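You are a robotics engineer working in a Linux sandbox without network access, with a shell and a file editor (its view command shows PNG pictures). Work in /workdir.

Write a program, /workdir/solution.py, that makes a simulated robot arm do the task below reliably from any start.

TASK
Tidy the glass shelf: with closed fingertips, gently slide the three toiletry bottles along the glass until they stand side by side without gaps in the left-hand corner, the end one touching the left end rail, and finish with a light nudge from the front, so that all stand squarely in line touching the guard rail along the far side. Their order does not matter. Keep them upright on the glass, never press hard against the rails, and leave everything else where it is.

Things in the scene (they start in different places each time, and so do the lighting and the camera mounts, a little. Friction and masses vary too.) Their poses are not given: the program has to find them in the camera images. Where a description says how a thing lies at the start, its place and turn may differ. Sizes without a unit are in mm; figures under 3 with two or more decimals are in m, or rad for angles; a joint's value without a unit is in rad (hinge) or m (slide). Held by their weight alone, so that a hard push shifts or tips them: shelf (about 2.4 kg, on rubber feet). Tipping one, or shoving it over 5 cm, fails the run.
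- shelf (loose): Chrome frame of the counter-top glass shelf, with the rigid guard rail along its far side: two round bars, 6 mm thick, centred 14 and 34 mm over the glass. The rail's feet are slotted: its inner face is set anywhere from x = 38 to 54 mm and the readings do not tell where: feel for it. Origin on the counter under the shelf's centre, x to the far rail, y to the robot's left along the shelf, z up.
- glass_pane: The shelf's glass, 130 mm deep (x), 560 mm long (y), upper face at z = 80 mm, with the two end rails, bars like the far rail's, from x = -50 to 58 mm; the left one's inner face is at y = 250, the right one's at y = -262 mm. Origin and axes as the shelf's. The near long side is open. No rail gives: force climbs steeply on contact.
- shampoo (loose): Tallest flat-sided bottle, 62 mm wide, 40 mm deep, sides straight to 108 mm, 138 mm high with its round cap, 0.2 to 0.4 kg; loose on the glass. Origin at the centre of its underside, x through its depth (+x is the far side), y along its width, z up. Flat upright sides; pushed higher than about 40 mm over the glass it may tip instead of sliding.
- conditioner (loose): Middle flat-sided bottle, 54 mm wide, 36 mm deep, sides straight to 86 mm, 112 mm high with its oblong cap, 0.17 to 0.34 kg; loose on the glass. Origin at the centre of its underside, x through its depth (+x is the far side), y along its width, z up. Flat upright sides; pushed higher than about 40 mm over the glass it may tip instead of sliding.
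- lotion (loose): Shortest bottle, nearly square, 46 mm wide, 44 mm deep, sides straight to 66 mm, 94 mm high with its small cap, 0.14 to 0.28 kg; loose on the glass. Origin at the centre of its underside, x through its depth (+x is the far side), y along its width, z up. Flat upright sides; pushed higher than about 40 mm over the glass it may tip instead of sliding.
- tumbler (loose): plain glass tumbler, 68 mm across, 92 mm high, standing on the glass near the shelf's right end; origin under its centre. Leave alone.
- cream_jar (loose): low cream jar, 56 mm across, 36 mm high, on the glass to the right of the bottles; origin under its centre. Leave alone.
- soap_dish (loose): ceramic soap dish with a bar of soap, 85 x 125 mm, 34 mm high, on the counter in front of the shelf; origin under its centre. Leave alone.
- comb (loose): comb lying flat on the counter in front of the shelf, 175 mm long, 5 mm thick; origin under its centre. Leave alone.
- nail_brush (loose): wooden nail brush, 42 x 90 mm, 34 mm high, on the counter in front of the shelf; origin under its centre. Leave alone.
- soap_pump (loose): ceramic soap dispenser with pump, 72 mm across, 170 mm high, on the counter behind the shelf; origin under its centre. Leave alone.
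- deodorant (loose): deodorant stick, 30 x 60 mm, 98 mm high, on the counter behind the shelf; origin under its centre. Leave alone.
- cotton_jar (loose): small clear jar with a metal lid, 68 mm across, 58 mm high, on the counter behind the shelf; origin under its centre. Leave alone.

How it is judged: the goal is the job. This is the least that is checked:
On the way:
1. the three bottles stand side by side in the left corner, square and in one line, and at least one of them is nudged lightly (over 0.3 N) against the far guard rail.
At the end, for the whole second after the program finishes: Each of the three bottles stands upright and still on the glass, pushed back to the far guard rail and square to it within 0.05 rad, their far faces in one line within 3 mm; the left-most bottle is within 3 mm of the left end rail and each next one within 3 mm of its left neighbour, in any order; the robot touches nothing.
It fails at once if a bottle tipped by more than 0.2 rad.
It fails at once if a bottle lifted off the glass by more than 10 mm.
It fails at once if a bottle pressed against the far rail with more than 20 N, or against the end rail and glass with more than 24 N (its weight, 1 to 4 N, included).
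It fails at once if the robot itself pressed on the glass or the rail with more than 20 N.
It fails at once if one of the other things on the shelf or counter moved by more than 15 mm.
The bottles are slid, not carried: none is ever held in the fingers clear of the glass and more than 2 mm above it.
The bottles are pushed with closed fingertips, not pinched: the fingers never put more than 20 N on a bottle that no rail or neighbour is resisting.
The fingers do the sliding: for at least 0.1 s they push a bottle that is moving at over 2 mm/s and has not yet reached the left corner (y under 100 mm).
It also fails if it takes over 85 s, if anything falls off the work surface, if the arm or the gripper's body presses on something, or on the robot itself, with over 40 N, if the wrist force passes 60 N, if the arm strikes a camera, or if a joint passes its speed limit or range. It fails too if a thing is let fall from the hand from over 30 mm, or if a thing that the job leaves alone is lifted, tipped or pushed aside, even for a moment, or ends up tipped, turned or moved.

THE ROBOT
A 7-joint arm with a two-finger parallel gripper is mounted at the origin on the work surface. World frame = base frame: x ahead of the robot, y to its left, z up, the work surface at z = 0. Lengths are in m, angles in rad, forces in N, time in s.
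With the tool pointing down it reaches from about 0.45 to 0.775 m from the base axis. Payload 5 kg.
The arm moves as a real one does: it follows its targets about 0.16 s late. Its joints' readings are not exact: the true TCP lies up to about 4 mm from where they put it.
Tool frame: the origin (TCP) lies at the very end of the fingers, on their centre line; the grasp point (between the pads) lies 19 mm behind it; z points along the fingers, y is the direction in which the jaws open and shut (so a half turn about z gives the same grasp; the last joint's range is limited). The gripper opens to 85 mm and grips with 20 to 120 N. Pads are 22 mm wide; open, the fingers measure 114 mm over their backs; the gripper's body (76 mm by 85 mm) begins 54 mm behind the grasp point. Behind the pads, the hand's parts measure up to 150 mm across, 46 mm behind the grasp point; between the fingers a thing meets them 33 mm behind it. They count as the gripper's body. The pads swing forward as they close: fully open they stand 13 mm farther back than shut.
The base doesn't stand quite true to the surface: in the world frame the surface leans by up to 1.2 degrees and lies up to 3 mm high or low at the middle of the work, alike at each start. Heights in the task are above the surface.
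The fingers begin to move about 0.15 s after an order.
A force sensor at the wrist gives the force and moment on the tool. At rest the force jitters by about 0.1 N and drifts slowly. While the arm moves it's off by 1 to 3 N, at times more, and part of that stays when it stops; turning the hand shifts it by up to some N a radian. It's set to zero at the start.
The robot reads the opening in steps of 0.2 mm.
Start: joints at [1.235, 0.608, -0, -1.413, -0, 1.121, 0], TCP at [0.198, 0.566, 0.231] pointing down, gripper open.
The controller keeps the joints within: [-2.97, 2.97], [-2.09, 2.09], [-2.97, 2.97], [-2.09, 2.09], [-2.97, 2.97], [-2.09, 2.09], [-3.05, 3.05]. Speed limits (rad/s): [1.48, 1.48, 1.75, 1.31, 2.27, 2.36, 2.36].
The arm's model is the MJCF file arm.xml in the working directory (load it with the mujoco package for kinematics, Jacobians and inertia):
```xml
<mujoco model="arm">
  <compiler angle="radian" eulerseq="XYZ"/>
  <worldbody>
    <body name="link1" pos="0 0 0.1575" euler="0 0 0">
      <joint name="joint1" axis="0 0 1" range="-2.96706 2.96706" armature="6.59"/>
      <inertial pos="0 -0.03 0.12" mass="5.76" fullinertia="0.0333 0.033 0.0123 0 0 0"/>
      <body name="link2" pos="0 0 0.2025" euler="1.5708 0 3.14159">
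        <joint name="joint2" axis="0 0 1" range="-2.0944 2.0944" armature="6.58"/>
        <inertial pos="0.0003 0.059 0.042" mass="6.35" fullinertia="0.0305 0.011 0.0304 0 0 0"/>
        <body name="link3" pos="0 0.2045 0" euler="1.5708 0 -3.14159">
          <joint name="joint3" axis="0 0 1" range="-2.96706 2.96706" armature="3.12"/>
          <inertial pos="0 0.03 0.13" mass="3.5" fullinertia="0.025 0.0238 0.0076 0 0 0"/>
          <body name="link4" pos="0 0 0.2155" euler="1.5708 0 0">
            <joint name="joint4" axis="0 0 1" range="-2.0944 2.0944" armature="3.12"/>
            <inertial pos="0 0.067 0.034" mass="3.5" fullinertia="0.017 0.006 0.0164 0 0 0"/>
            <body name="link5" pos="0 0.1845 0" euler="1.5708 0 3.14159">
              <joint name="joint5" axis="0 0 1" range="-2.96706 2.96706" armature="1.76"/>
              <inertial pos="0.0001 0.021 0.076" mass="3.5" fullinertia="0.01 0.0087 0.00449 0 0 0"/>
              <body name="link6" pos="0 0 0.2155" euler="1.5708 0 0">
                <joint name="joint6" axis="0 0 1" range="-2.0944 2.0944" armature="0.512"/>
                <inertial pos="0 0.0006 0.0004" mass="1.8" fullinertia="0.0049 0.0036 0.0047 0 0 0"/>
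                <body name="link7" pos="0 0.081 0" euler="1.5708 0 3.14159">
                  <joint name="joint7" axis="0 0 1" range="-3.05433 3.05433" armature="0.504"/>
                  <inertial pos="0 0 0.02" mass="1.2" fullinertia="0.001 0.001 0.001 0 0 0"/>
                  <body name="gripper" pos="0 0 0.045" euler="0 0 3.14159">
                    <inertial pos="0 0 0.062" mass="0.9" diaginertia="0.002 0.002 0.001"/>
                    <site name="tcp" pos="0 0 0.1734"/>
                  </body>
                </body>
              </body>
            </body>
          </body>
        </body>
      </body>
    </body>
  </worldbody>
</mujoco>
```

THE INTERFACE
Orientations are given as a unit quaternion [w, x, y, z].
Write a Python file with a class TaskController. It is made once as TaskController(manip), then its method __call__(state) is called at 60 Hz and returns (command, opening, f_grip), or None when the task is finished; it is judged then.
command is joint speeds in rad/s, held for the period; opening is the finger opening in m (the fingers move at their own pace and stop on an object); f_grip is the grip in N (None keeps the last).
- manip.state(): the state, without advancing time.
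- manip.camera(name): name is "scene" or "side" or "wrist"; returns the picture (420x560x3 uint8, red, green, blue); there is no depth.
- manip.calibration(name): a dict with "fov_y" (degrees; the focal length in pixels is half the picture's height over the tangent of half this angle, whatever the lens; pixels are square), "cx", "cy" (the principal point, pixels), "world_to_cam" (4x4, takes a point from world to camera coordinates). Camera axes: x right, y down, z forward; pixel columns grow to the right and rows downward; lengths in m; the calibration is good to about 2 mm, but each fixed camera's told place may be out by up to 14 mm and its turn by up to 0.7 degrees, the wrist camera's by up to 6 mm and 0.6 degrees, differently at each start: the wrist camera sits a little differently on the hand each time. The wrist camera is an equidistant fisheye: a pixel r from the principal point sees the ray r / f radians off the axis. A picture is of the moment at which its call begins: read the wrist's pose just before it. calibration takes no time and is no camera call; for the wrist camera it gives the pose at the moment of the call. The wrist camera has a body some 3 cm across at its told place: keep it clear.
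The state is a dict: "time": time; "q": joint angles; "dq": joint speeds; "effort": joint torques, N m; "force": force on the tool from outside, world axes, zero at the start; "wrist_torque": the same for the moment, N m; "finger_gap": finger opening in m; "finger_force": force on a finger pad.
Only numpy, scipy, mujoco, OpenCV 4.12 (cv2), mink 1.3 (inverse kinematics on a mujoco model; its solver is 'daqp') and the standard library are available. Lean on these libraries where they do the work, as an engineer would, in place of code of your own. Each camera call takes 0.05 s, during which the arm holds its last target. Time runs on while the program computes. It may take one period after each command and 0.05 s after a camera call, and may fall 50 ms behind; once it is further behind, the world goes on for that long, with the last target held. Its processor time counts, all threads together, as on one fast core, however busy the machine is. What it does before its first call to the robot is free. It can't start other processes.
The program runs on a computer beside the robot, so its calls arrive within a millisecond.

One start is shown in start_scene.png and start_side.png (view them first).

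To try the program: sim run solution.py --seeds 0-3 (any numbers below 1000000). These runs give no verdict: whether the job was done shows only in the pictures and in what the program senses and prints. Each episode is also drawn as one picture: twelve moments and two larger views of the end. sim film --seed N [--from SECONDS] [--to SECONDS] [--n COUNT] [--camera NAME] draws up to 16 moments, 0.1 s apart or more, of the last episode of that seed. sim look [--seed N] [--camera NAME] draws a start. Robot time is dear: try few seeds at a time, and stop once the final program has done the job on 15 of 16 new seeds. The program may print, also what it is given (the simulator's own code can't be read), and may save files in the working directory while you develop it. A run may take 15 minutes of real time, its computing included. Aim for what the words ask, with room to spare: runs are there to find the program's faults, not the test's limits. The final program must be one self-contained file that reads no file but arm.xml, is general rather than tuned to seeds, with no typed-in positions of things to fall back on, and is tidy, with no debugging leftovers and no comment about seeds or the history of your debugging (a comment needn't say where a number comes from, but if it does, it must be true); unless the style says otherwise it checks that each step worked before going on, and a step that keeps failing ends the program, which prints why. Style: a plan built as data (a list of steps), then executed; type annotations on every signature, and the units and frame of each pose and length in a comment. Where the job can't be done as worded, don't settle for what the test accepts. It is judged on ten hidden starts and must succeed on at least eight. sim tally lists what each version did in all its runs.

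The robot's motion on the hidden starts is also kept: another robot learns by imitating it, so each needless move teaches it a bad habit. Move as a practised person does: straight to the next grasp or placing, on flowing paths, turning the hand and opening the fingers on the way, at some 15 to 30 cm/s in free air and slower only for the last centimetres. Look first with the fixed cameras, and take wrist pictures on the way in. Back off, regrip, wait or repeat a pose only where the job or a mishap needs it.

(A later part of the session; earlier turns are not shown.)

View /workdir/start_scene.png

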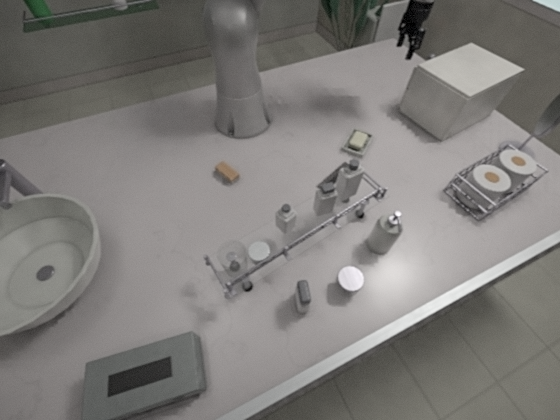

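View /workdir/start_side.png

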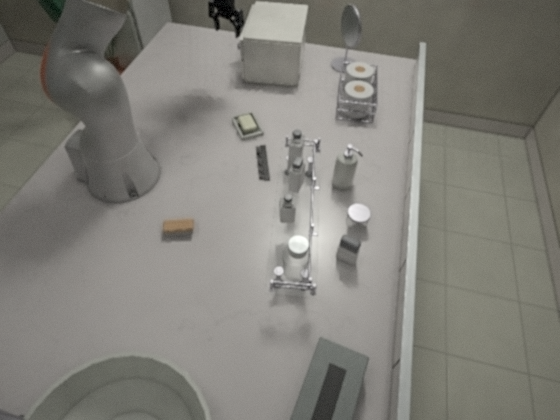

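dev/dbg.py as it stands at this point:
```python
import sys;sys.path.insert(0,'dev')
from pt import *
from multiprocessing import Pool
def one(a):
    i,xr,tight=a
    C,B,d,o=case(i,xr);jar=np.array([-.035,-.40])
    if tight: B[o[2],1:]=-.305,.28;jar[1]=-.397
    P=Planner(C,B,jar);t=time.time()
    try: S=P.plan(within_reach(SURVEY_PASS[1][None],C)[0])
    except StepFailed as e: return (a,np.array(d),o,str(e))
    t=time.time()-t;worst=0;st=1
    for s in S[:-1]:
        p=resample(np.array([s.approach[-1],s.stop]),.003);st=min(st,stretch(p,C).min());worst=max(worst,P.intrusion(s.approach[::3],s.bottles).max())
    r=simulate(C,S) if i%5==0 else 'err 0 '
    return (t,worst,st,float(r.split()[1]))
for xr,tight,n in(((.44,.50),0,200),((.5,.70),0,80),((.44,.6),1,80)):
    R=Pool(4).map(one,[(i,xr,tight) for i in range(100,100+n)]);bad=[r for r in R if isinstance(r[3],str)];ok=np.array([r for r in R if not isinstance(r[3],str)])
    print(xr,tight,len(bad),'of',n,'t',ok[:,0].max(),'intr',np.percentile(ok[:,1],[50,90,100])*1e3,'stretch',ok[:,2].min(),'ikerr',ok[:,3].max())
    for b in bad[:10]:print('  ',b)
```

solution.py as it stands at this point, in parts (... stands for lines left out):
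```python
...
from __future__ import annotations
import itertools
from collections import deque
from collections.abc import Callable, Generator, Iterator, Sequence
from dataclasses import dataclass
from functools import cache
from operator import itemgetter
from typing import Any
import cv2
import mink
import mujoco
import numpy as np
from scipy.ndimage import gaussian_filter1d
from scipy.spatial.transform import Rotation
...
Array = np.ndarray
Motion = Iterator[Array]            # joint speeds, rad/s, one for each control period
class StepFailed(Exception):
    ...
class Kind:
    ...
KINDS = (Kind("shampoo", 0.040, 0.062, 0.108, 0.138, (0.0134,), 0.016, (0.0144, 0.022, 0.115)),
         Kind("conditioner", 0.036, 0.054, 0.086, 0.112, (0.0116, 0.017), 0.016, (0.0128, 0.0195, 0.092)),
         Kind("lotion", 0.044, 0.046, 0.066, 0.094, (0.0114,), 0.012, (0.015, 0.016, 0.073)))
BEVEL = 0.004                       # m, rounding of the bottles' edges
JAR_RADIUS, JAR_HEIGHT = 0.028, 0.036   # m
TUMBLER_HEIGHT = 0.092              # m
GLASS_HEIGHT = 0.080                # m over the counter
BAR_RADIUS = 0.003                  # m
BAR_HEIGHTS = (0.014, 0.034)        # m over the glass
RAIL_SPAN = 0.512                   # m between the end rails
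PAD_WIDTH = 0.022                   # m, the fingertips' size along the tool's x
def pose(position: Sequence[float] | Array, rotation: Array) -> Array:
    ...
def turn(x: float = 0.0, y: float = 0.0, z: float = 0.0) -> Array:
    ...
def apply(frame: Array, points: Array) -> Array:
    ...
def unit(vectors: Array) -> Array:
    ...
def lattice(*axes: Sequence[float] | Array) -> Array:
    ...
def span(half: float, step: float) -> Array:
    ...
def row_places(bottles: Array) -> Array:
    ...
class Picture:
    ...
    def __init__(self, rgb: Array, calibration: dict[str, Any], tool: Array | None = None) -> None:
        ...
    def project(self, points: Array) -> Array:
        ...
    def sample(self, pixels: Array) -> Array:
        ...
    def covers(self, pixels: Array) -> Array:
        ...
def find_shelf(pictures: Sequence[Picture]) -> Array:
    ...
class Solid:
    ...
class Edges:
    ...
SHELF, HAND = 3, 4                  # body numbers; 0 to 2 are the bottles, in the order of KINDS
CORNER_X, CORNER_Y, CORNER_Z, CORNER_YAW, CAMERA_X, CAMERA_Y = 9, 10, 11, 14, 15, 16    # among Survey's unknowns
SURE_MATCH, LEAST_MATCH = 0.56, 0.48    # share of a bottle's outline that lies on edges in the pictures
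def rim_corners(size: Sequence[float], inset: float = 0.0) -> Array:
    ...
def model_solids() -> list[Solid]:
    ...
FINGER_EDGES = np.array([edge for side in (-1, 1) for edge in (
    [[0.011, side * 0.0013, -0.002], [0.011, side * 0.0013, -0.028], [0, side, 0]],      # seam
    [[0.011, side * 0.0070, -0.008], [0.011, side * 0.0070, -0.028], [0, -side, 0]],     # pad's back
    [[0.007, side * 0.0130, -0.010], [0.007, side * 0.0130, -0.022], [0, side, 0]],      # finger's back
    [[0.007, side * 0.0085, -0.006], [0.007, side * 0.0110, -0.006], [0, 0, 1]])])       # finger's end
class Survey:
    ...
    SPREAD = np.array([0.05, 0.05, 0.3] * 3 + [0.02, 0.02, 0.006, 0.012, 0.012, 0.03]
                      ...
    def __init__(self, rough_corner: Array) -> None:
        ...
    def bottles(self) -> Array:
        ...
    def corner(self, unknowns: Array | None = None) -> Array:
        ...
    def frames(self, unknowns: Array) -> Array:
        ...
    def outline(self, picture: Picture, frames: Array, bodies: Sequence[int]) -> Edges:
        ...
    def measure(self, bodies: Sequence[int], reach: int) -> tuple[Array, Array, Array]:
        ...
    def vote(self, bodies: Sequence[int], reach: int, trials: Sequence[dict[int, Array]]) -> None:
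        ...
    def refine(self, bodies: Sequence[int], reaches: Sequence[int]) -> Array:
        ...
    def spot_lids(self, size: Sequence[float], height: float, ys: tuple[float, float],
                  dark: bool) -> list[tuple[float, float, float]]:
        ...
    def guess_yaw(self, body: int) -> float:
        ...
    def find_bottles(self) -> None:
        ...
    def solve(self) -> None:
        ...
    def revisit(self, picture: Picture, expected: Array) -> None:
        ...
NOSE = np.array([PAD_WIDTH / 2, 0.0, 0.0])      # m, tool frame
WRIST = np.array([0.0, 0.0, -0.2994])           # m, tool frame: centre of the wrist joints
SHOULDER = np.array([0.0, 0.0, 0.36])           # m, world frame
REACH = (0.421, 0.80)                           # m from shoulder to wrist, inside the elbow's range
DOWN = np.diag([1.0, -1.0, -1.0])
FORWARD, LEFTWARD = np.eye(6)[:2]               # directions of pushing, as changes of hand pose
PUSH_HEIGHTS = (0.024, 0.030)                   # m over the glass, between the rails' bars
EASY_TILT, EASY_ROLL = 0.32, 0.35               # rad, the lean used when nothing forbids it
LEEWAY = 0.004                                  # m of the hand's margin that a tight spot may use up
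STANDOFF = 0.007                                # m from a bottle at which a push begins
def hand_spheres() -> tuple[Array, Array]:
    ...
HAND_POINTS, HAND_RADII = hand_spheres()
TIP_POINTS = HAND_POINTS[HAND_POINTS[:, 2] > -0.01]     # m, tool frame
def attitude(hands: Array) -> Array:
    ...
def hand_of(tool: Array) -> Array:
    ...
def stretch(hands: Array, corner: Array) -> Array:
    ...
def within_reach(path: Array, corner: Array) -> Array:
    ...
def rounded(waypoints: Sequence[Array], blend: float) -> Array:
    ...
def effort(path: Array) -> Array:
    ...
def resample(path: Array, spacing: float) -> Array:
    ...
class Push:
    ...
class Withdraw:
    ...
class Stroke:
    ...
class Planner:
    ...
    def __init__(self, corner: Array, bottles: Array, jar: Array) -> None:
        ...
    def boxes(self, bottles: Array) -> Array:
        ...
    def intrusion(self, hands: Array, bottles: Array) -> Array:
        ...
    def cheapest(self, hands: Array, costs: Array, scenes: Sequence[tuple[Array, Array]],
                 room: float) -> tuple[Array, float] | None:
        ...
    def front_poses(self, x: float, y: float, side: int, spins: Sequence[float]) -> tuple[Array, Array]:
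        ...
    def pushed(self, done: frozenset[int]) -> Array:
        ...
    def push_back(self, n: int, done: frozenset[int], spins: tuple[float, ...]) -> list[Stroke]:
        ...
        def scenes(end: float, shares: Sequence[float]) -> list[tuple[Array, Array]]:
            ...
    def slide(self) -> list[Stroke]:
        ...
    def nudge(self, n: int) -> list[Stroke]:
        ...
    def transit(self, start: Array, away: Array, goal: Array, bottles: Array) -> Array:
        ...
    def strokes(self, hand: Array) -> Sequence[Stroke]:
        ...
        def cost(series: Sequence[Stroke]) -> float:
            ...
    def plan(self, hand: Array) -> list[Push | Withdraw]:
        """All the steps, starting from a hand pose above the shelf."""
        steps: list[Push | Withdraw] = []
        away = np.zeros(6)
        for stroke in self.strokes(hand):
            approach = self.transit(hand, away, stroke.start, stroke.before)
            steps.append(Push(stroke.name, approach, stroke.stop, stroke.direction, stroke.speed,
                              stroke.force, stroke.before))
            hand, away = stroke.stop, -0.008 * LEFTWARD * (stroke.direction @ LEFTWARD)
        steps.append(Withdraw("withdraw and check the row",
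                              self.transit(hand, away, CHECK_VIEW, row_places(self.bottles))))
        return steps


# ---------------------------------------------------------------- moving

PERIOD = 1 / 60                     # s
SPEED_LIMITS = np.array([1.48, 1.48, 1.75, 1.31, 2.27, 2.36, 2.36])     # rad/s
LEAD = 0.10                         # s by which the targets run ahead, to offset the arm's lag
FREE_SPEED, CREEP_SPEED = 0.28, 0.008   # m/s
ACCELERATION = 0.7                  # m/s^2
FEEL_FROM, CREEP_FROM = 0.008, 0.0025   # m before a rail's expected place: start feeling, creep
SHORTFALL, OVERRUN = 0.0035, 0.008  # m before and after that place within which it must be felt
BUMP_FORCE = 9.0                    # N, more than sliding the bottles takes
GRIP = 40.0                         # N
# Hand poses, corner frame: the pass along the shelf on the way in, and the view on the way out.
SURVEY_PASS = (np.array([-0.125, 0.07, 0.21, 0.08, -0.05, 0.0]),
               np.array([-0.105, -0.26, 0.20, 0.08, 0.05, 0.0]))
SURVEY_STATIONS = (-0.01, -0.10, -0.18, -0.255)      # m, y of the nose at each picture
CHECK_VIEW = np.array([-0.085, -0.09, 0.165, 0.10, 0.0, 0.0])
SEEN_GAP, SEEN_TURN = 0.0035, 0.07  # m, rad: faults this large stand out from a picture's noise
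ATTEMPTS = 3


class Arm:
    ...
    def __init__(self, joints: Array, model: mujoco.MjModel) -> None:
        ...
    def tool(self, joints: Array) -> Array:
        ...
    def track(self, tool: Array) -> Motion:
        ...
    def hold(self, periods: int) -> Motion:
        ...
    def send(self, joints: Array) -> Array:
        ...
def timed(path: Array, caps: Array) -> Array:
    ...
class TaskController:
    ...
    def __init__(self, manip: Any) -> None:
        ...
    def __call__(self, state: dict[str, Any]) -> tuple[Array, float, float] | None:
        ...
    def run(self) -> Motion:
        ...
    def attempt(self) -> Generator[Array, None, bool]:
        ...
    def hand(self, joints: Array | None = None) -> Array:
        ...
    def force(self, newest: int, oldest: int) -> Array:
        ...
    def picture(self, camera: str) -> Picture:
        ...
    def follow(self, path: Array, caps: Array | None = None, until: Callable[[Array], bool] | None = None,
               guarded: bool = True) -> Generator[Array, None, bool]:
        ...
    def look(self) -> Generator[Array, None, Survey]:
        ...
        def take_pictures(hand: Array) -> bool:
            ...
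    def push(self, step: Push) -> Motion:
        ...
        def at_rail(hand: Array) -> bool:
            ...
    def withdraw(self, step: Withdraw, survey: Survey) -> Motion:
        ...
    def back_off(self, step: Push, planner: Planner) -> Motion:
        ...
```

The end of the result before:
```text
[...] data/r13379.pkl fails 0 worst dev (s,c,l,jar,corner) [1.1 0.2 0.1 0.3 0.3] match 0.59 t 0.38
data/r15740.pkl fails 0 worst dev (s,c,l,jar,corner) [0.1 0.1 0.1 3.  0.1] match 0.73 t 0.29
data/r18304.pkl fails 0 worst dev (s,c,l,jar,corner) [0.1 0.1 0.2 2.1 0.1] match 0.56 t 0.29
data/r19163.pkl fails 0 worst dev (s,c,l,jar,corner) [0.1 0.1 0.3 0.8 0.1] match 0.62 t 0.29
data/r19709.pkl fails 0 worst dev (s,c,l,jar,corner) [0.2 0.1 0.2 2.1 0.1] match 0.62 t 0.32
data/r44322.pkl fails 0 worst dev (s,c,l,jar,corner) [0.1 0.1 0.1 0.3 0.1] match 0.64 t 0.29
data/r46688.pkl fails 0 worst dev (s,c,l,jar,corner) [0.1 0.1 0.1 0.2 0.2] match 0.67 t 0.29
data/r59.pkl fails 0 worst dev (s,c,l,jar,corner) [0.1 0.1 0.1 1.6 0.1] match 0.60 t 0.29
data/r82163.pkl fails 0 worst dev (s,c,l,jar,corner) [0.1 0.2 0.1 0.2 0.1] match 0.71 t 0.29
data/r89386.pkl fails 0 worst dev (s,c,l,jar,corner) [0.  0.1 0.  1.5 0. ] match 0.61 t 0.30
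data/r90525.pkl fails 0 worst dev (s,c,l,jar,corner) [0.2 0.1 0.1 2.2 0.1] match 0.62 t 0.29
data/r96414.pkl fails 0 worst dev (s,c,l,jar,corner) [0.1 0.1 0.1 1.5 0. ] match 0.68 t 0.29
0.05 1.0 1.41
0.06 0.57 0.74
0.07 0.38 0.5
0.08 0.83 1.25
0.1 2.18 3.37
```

```bash
cd /workdir; python - <<'E'
s=open('solution.py').read()
def sub(a,b):
    global s
    assert a in s,a
    s=s.replace(a,b)
sub("LEAD = 0.10                         # s by which the targets run ahead, to offset the arm's lag","LEAD = 0.07                         # s by which the targets run ahead, so the lagging arm cuts no corners")
sub("np.array([-0.105, -0.26, 0.20, 0.08, 0.05, 0.0])","np.array([-0.105, -0.29, 0.20, 0.08, 0.05, 0.0])")
sub("SURVEY_STATIONS = (-0.01, -0.10, -0.18, -0.255)      # m","SURVEY_STATIONS = (-0.03, -0.125, -0.21, -0.286)    # m")
open('solution.py','w').write(s)
E
cat solution.py dev/wrap.py > dev/run.py; for s in 104 59 56; do sim run dev/run.py --seeds $s-$s; done; OMP_NUM_THREADS=1 python dev/dbg.py
```

```text
seed 104: ran (25.46 s, 0.53 s of it while the program computed)
  peaks (forces smoothed over 0.04 s; joint_speed as a share of its limit): {'wrist_N': 10.63, 'joint_speed': 0.6}
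  printed:
    corner [764.1 206.4  82.1] yaw -0.13 lean [-8.9 11. ] bottles [ -77.6 -193.    90.2  -72.   -75.1  156.5  -71.8 -312.2  -68.4] jar [ -28.5 -400. ]
    push-s 0.8 (18/20); push-c -0.1 (18/20); push-l -0.0 (18/20); slide-r 1.1 (0/17); nudge-l 0.1 (18/20); nudge-s -0.1 (18/20); nudge-c -0.2 (18/20); final err [ -0.5   0.2 -15.3  -1.1  -0.9   5.3  -0.2  -0.4  -0.1]
    Done: the bottles stand in a row in the corner.
    log 44322
seed 104 drawn, picture: /workdir/pics/film_49_104.png
1 run
seed 59: ran (28.11 s, 0.42 s of it while the program computed)
  peaks (forces smoothed over 0.04 s; joint_speed as a share of its limit): {'wrist_N': 8.01, 'joint_speed': 0.63}
  printed:
    corner [509.5 202.2  80.9] yaw -0.04 lean [-13.   -2.6] bottles [ -63.4  -67.3 -221.3  -53.2 -180.9 -225.7  -62.9 -266.2 -148.8] jar [ -31.5 -403. ]
    push-l 1.6 (13/48); push-c 0.3 (10/60); push-s 0.8 (13/-24); slide-r 0.3 (0/17); nudge-l -0.2 (9/-20); nudge-c 0.6 (18/-24); nudge-s -0.0 (14/-4); final err [ 0.1 -0.8 16.7  0.9 -0.4  3.6 -0.1 -0.7 -6.9]
    Done: the bottles stand in a row in the corner.
    log 31024
seed 59 drawn, picture: /workdir/pics/film_50_59.png
1 run
seed 56: ran (24.35 s, 0.48 s of it while the program computed)
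  peaks (forces smoothed over 0.04 s; joint_speed as a share of its limit): {'wrist_N': 7.65, 'joint_speed': 0.58}
  printed:
    corner [542.7   8.5  81.1] yaw 0.07 lean [-5.5  1.3] bottles [ -68.5 -264.2   13.9  -57.2  -68.8  217.9  -70.7 -179.6  -81.7] jar [ -39. -400.]
    push-s -0.7 (18/20); push-c -0.2 (14/24); push-l 0.1 (18/20); slide-r 0.4 (0/17); nudge-s 0.2 (18/20); nudge-l 0.0 (18/20); nudge-c 0.1 (15/12); final err [ -1.2   0.1   4.   -0.9  -0.5  37.1  -2.2  -0.6 -14.4]
    Done: the bottles stand in a row in the corner.
    log 45011
seed 56 drawn, picture: /workdir/pics/film_51_56.png
1 run
(0.44, 0.5) 0 1 of 200 t 0.49069714546203613 intr [0.   0.36 3.99] stretch 0.4231893965383163 ikerr 0.2
   ((171, (0.44, 0.5), 0), array([0.45, 0.  , 0.02]), array([1, 0, 2]), "the arm cannot reach a bottle's front without fouling something")
(0.5, 0.7) 0 0 of 80 t 0.28812670707702637 intr [0.   0.   1.03] stretch 0.42374228547649145 ikerr 0.1
(0.44, 0.6) 1 1 of 80 t 0.373516321182251 intr [0.  0.  1.4] stretch 0.42339848157626436 ikerr 0.1
   ((126, (0.44, 0.6), 1), array([ 0.44,  0.06, -0.16]), array([2, 1, 0]), "the arm cannot reach a bottle's front without fouling something")
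```

```bash
cd /workdir; md5sum solution.py; for r in 200-203 204-207; do sim run solution.py --seeds $r; done
```

```text
321eee0ba1ce6cfb38be4798772b508b  solution.py
seed 200: ran (25.18 s, 0.8 s of it while the program computed)
  peaks (forces smoothed over 0.04 s; joint_speed as a share of its limit): {'wrist_N': 9.32, 'joint_speed': 0.61}
  printed:
    Done: the bottles stand in a row in the corner.
seed 201: ran (25.16 s, 0.41 s of it while the program computed)
  peaks (forces smoothed over 0.04 s; joint_speed as a share of its limit): {'wrist_N': 7.98, 'joint_speed': 0.63}
  printed:
    Done: the bottles stand in a row in the corner.
seed 202: ran (23.74 s, 0.47 s of it while the program computed)
  peaks (forces smoothed over 0.04 s; joint_speed as a share of its limit): {'wrist_N': 7.31, 'joint_speed': 0.61}
  printed:
    Done: the bottles stand in a row in the corner.
seed 203: ran (27.11 s, 0.42 s of it while the program computed)
  peaks (forces smoothed over 0.04 s; joint_speed as a share of its limit): {'wrist_N': 8.86, 'joint_speed': 0.63}
  printed:
    Done: the bottles stand in a row in the corner.
seed 200 drawn, picture: /workdir/pics/film_55_200.png
seed 201 drawn, picture: /workdir/pics/film_55_201.png
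seed 202 drawn, picture: /workdir/pics/film_55_202.png
seed 203 drawn, picture: /workdir/pics/film_55_203.png
4 run
seed 204: ran (24.32 s, 0.4 s of it while the program computed)
  peaks (forces smoothed over 0.04 s; joint_speed as a share of its limit): {'wrist_N': 7.35, 'joint_speed': 0.59}
  printed:
    Done: the bottles stand in a row in the corner.
seed 205: ran (24.12 s, 0.39 s of it while the program computed)
  peaks (forces smoothed over 0.04 s; joint_speed as a share of its limit): {'wrist_N': 7.9, 'joint_speed': 0.48}
  printed:
    Done: the bottles stand in a row in the corner.
seed 206: ran (24.6 s, 0.4 s of it while the program computed)
  peaks (forces smoothed over 0.04 s; joint_speed as a share of its limit): {'wrist_N': 9.17, 'joint_speed': 0.63}
  printed:
    Done: the bottles stand in a row in the corner.
seed 207: ran (26.5 s, 0.52 s of it while the program computed)
  peaks (forces smoothed over 0.04 s; joint_speed as a share of its limit): {'wrist_N': 7.49, 'joint_speed': 0.64}
  printed:
    Done: the bottles stand in a row in the corner.
seed 204 drawn, picture: /workdir/pics/film_59_204.png
seed 205 drawn, picture: /workdir/pics/film_59_205.png
seed 206 drawn, picture: /workdir/pics/film_59_206.png
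seed 207 drawn, picture: /workdir/pics/film_59_207.png
4 run
```

```bash
cd /workdir; for r in 208-211 212-215; do sim run solution.py --seeds $r; done; python - <<'E'
import cv2,glob,numpy as np
F=[sorted(glob.glob(f'/workdir/pics/film_*_{s}.png'))[-1] for s in range(200,216)];o=[]
for s,f in zip(range(200,216),F):
    im=cv2.imread(f)[-450:,:600][90:260,190:600];im=cv2.resize(im,None,fx=2.2,fy=1.6*2.2/1.6,interpolation=cv2.INTER_CUBIC)[40:320];cv2.putText(im,str(s),(5,20),0,.7,(0,0,255),2);o.append(im)
cv2.imwrite('/workdir/m.png',np.vstack([np.hstack(o[i:i+2]) for i in range(0,16,2)]))
E
```

View /workdir/m.png

```text
seed 208: ran (24.25 s, 0.47 s of it while the program computed)
  peaks (forces smoothed over 0.04 s; joint_speed as a share of its limit): {'wrist_N': 9.53, 'joint_speed': 0.63}
  printed:
    Done: the bottles stand in a row in the corner.
seed 209: ran (23.99 s, 0.44 s of it while the program computed)
  peaks (forces smoothed over 0.04 s; joint_speed as a share of its limit): {'wrist_N': 8.22, 'joint_speed': 0.62}
  printed:
    Done: the bottles stand in a row in the corner.
seed 210: ran (23.26 s, 0.39 s of it while the program computed)
  peaks (forces smoothed over 0.04 s; joint_speed as a share of its limit): {'wrist_N': 8.81, 'joint_speed': 0.58}
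  printed:
    Done: the bottles stand in a row in the corner.
seed 211: ran (25.62 s, 0.38 s of it while the program computed)
  peaks (forces smoothed over 0.04 s; joint_speed as a share of its limit): {'wrist_N': 8.38, 'joint_speed': 0.62}
  printed:
    Done: the bottles stand in a row in the corner.
seed 208 drawn, picture: /workdir/pics/film_63_208.png
seed 209 drawn, picture: /workdir/pics/film_63_209.png
seed 210 drawn, picture: /workdir/pics/film_63_210.png
seed 211 drawn, picture: /workdir/pics/film_63_211.png
4 run
seed 212: ran (13.6 s, 1.75 s of it while the program computed)
  peaks (forces smoothed over 0.04 s; joint_speed as a share of its limit): {'wrist_N': 2.67, 'joint_speed': 0.41}
  printed:
    Could not make a plan: the wrist pictures do not show all three bottles.
    Could not make a plan: the wrist pictures do not show all three bottles.
    Could not make a plan: the wrist pictures do not show all three bottles.
    Giving up after 3 attempts.
seed 213: ran (23.81 s, 0.41 s of it while the program computed)
  peaks (forces smoothed over 0.04 s; joint_speed as a share of its limit): {'wrist_N': 9.97, 'joint_speed': 0.63}
  printed:
    Done: the bottles stand in a row in the corner.
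seed 214: ran (23.97 s, 0.57 s of it while the program computed)
  peaks (forces smoothed over 0.04 s; joint_speed as a share of its limit): {'wrist_N': 9.01, 'joint_speed': 0.51}
  printed:
    Done: the bottles stand in a row in the corner.
seed 215: ran (25.71 s, 0.47 s of it while the program computed)
  peaks (forces smoothed over 0.04 s; joint_speed as a share of its limit): {'wrist_N': 9.23, 'joint_speed': 0.61}
  printed:
    Done: the bottles stand in a row in the corner.
seed 212 drawn, picture: /workdir/pics/film_67_212.png
seed 213 drawn, picture: /workdir/pics/film_67_213.png
seed 214 drawn, picture: /workdir/pics/film_67_214.png
seed 215 drawn, picture: /workdir/pics/film_67_215.png
4 run
```

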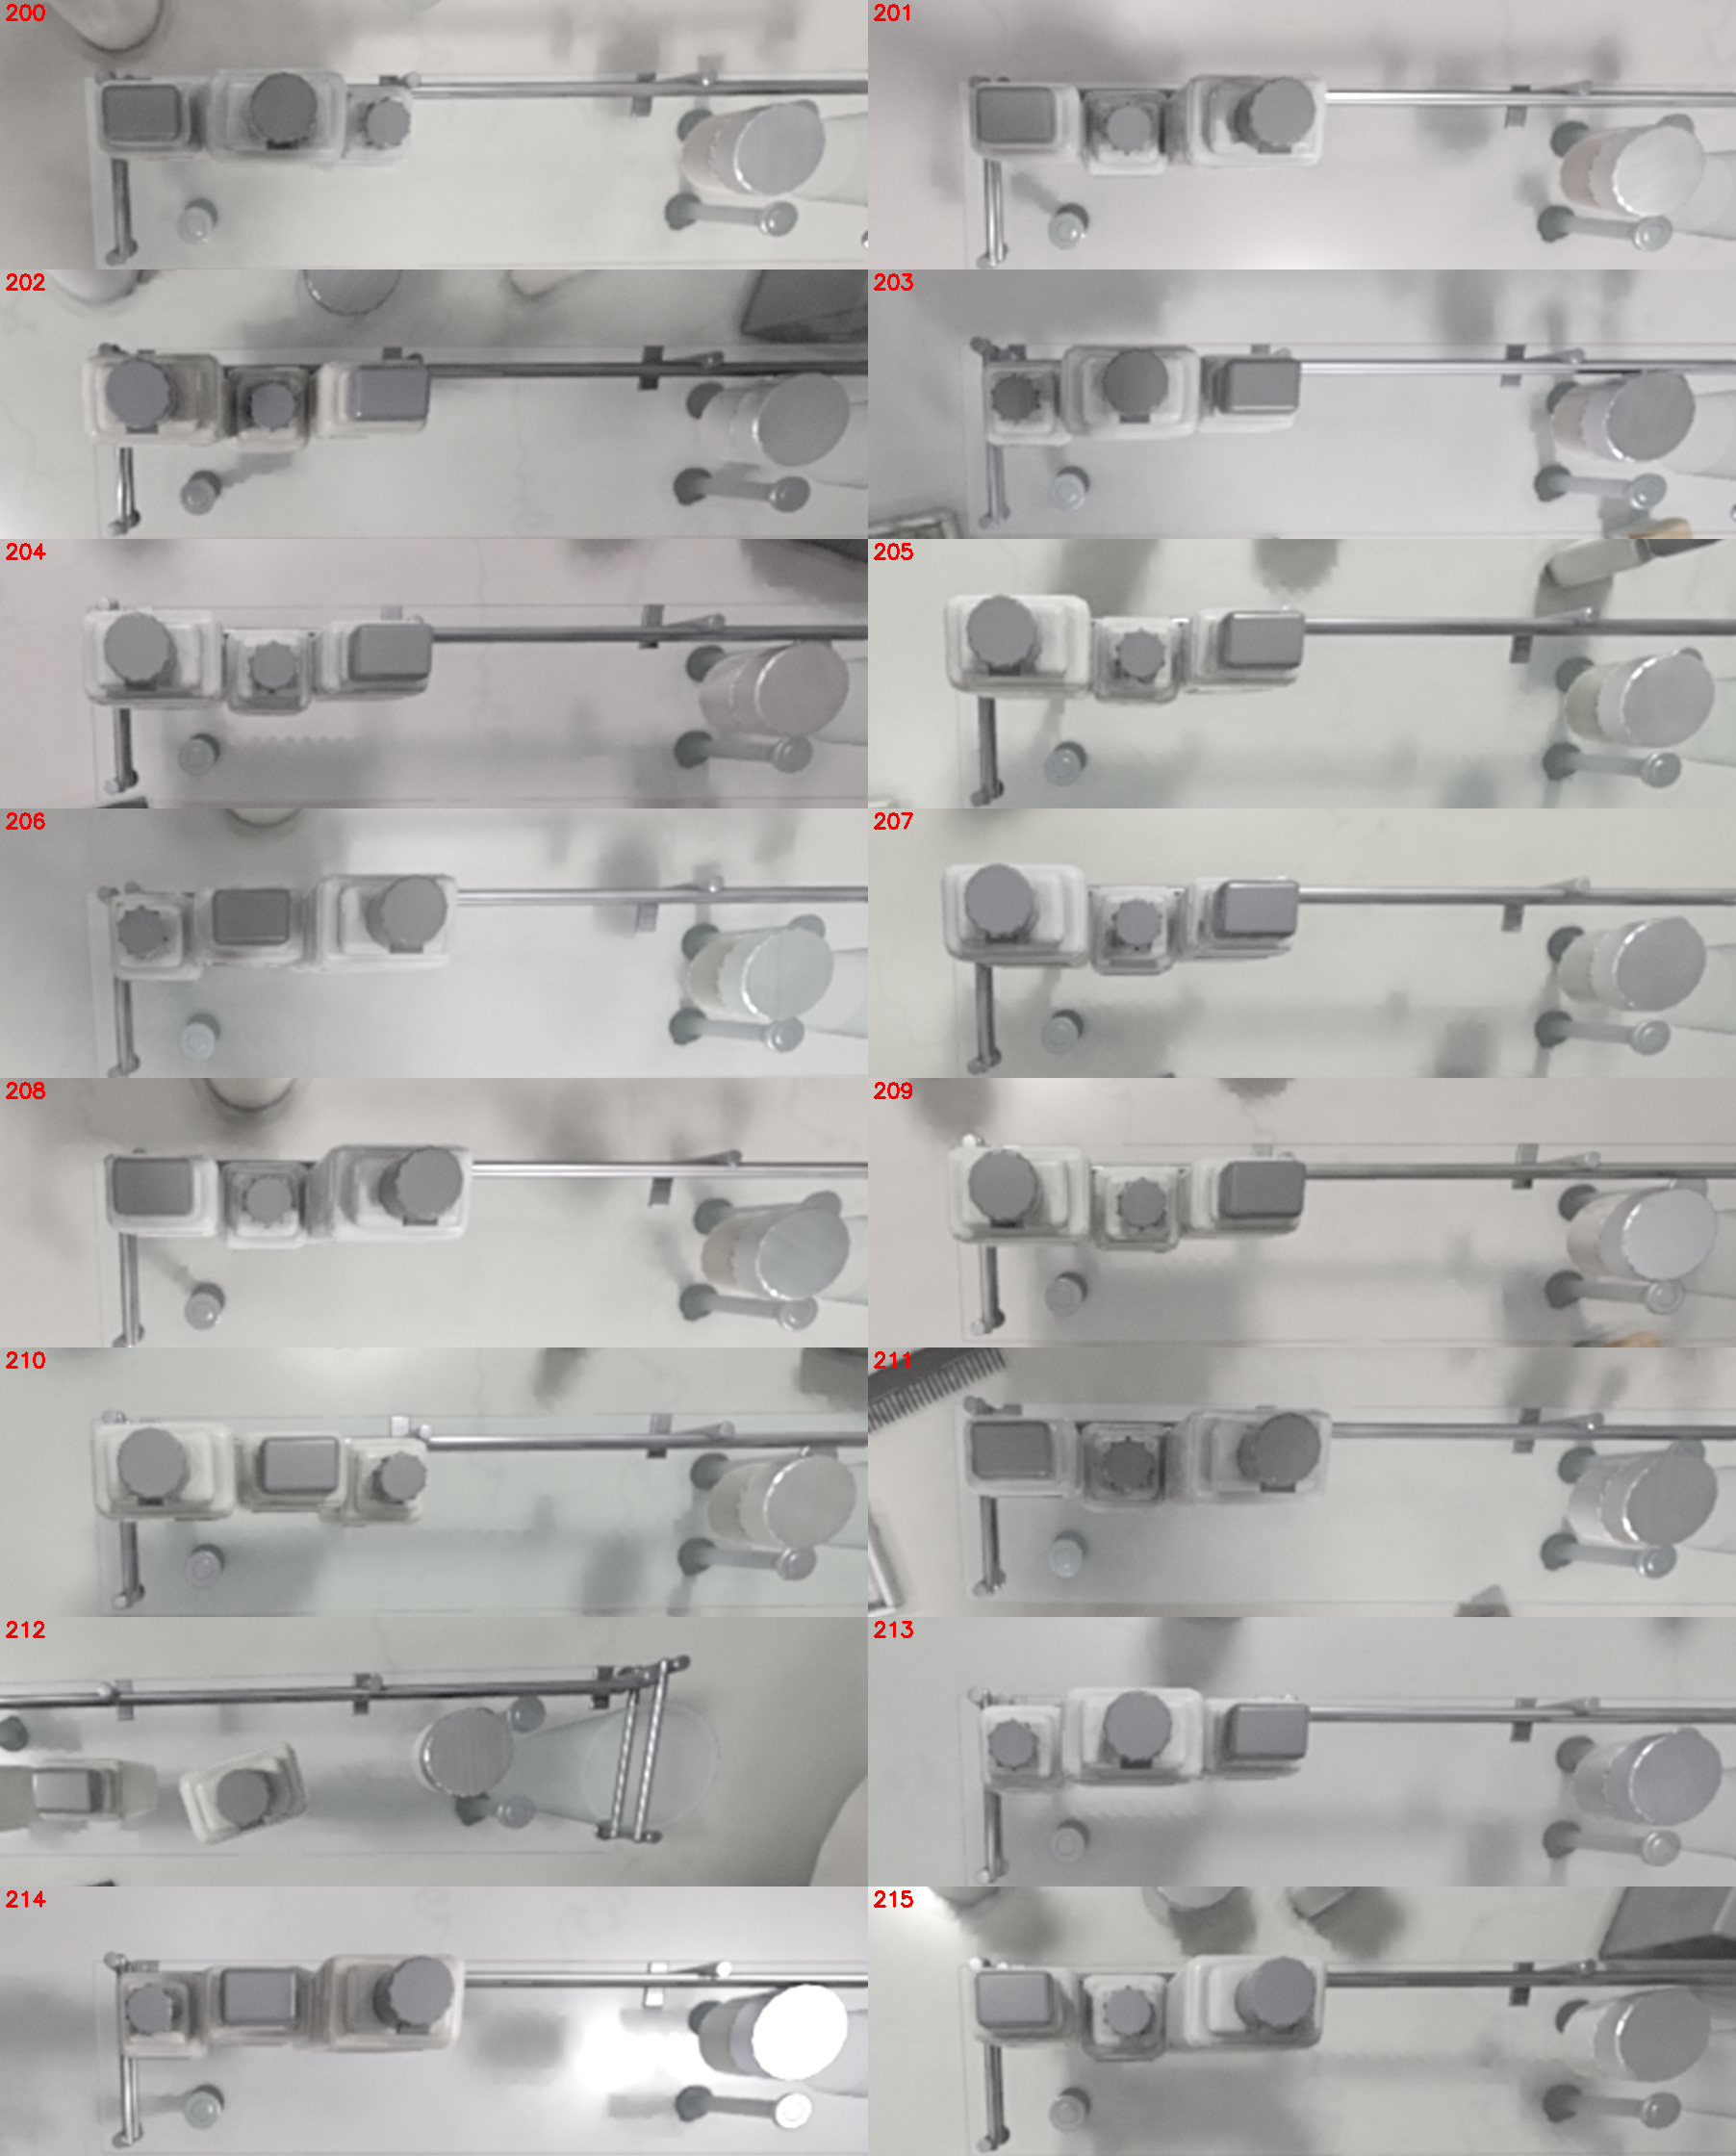

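View /workdir/pics/film_67_212.png

```bash
cd /workdir; md5sum solution.py; sim tally | tail -30; grep -n -i "seed\|dbg\|pickle\|open(" solution.py
```

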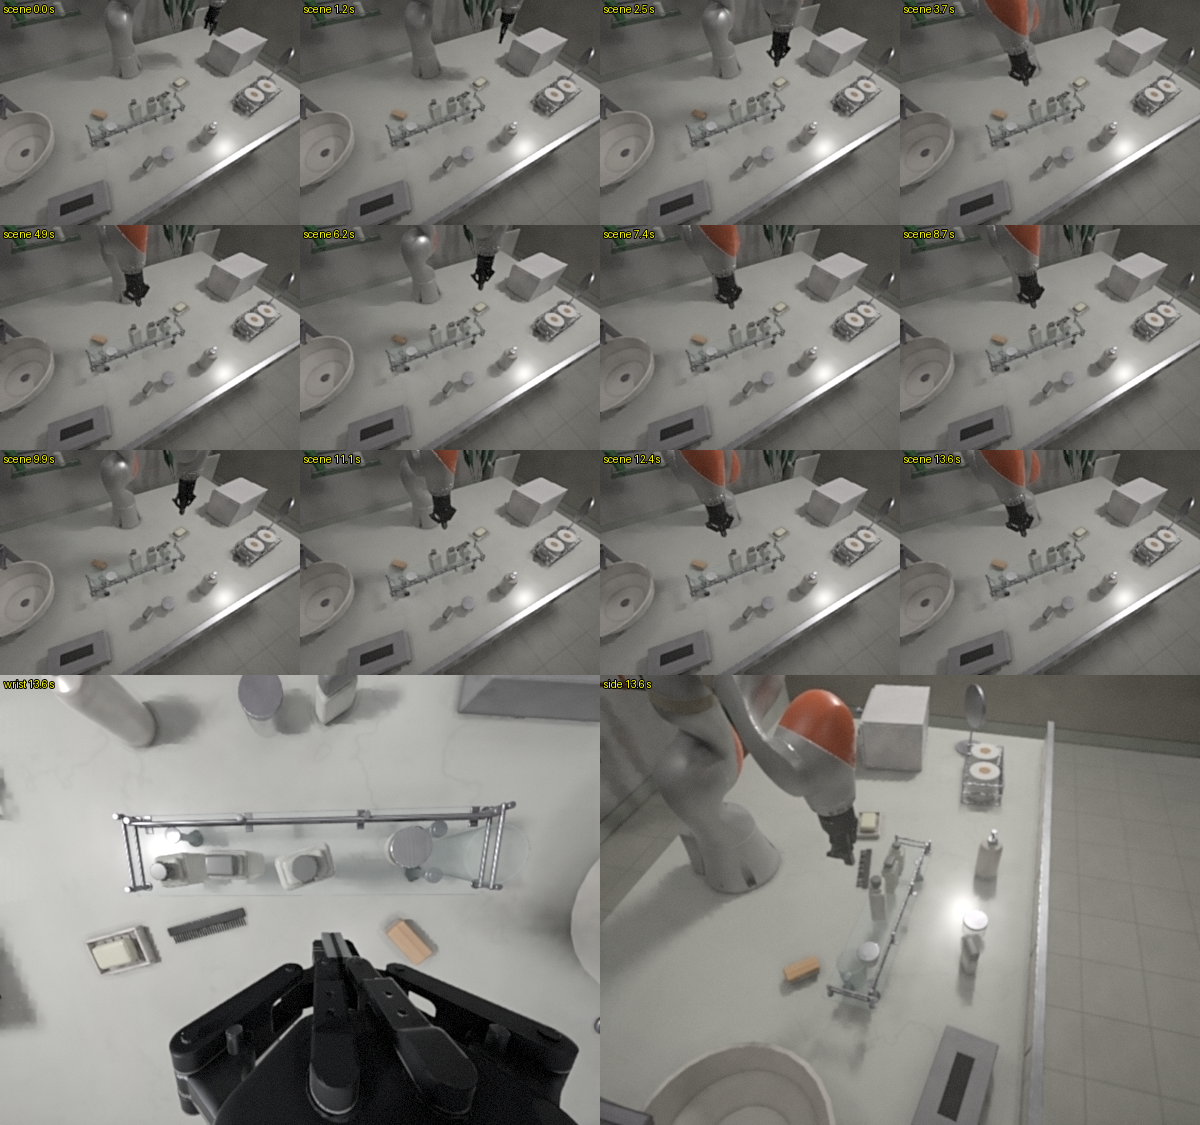

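```text
321eee0ba1ce6cfb38be4798772b508b  solution.py
version 1, dev/grab.py: 1 runs, on seeds 0; peak wrist force 0 N, highest fall 0 mm, largest shift of a thing to be left alone 0 mm
version 2, dev/grab.py: 11 runs, on seeds 1-11; peak wrist force 0 N, highest fall 0 mm, largest shift of a thing to be left alone 0 mm
version 3, dev/run.py: 1 runs, on seeds 3; peak wrist force 2 N, highest fall 0 mm, largest shift of a thing to be left alone 0 mm
version 4, dev/run.py: 8 runs, on seeds 0-2,4-5,7-9; peak wrist force 3 N, highest fall 0 mm, largest shift of a thing to be left alone 0 mm
version 5, dev/run.py: 5 runs, on seeds 0,2-3,8,59; peak wrist force 11 N, highest fall 0 mm, largest shift of a thing to be left alone 0 mm
version 6, dev/run.py: 3 runs, on seeds 2,4-5; peak wrist force 11 N, highest fall 0 mm, largest shift of a thing to be left alone 0 mm
version 7, dev/run.py: 4 runs, on seeds 1-2,21,53; peak wrist force 10 N, highest fall 0 mm, largest shift of a thing to be left alone 0 mm
version 8, dev/run.py: 6 runs, on seeds 16-20,53; peak wrist force 10 N, highest fall 0 mm, largest shift of a thing to be left alone 0 mm
version 9, solution.py: 8 runs, on seeds 100-107; peak wrist force 25 N, highest fall 0 mm, largest shift of a thing to be left alone 10 mm
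version 10, dev/run.py: 1 runs, on seeds 104; peak wrist force 10 N, highest fall 0 mm, largest shift of a thing to be left alone 0 mm
version 11, dev/run.py: 3 runs, on seeds 56,59,104; peak wrist force 11 N, highest fall 0 mm, largest shift of a thing to be left alone 0 mm
version 12, solution.py as it stands: 16 runs, on seeds 200-215; peak wrist force 10 N, highest fall 0 mm, largest shift of a thing to be left alone 0 mm
```

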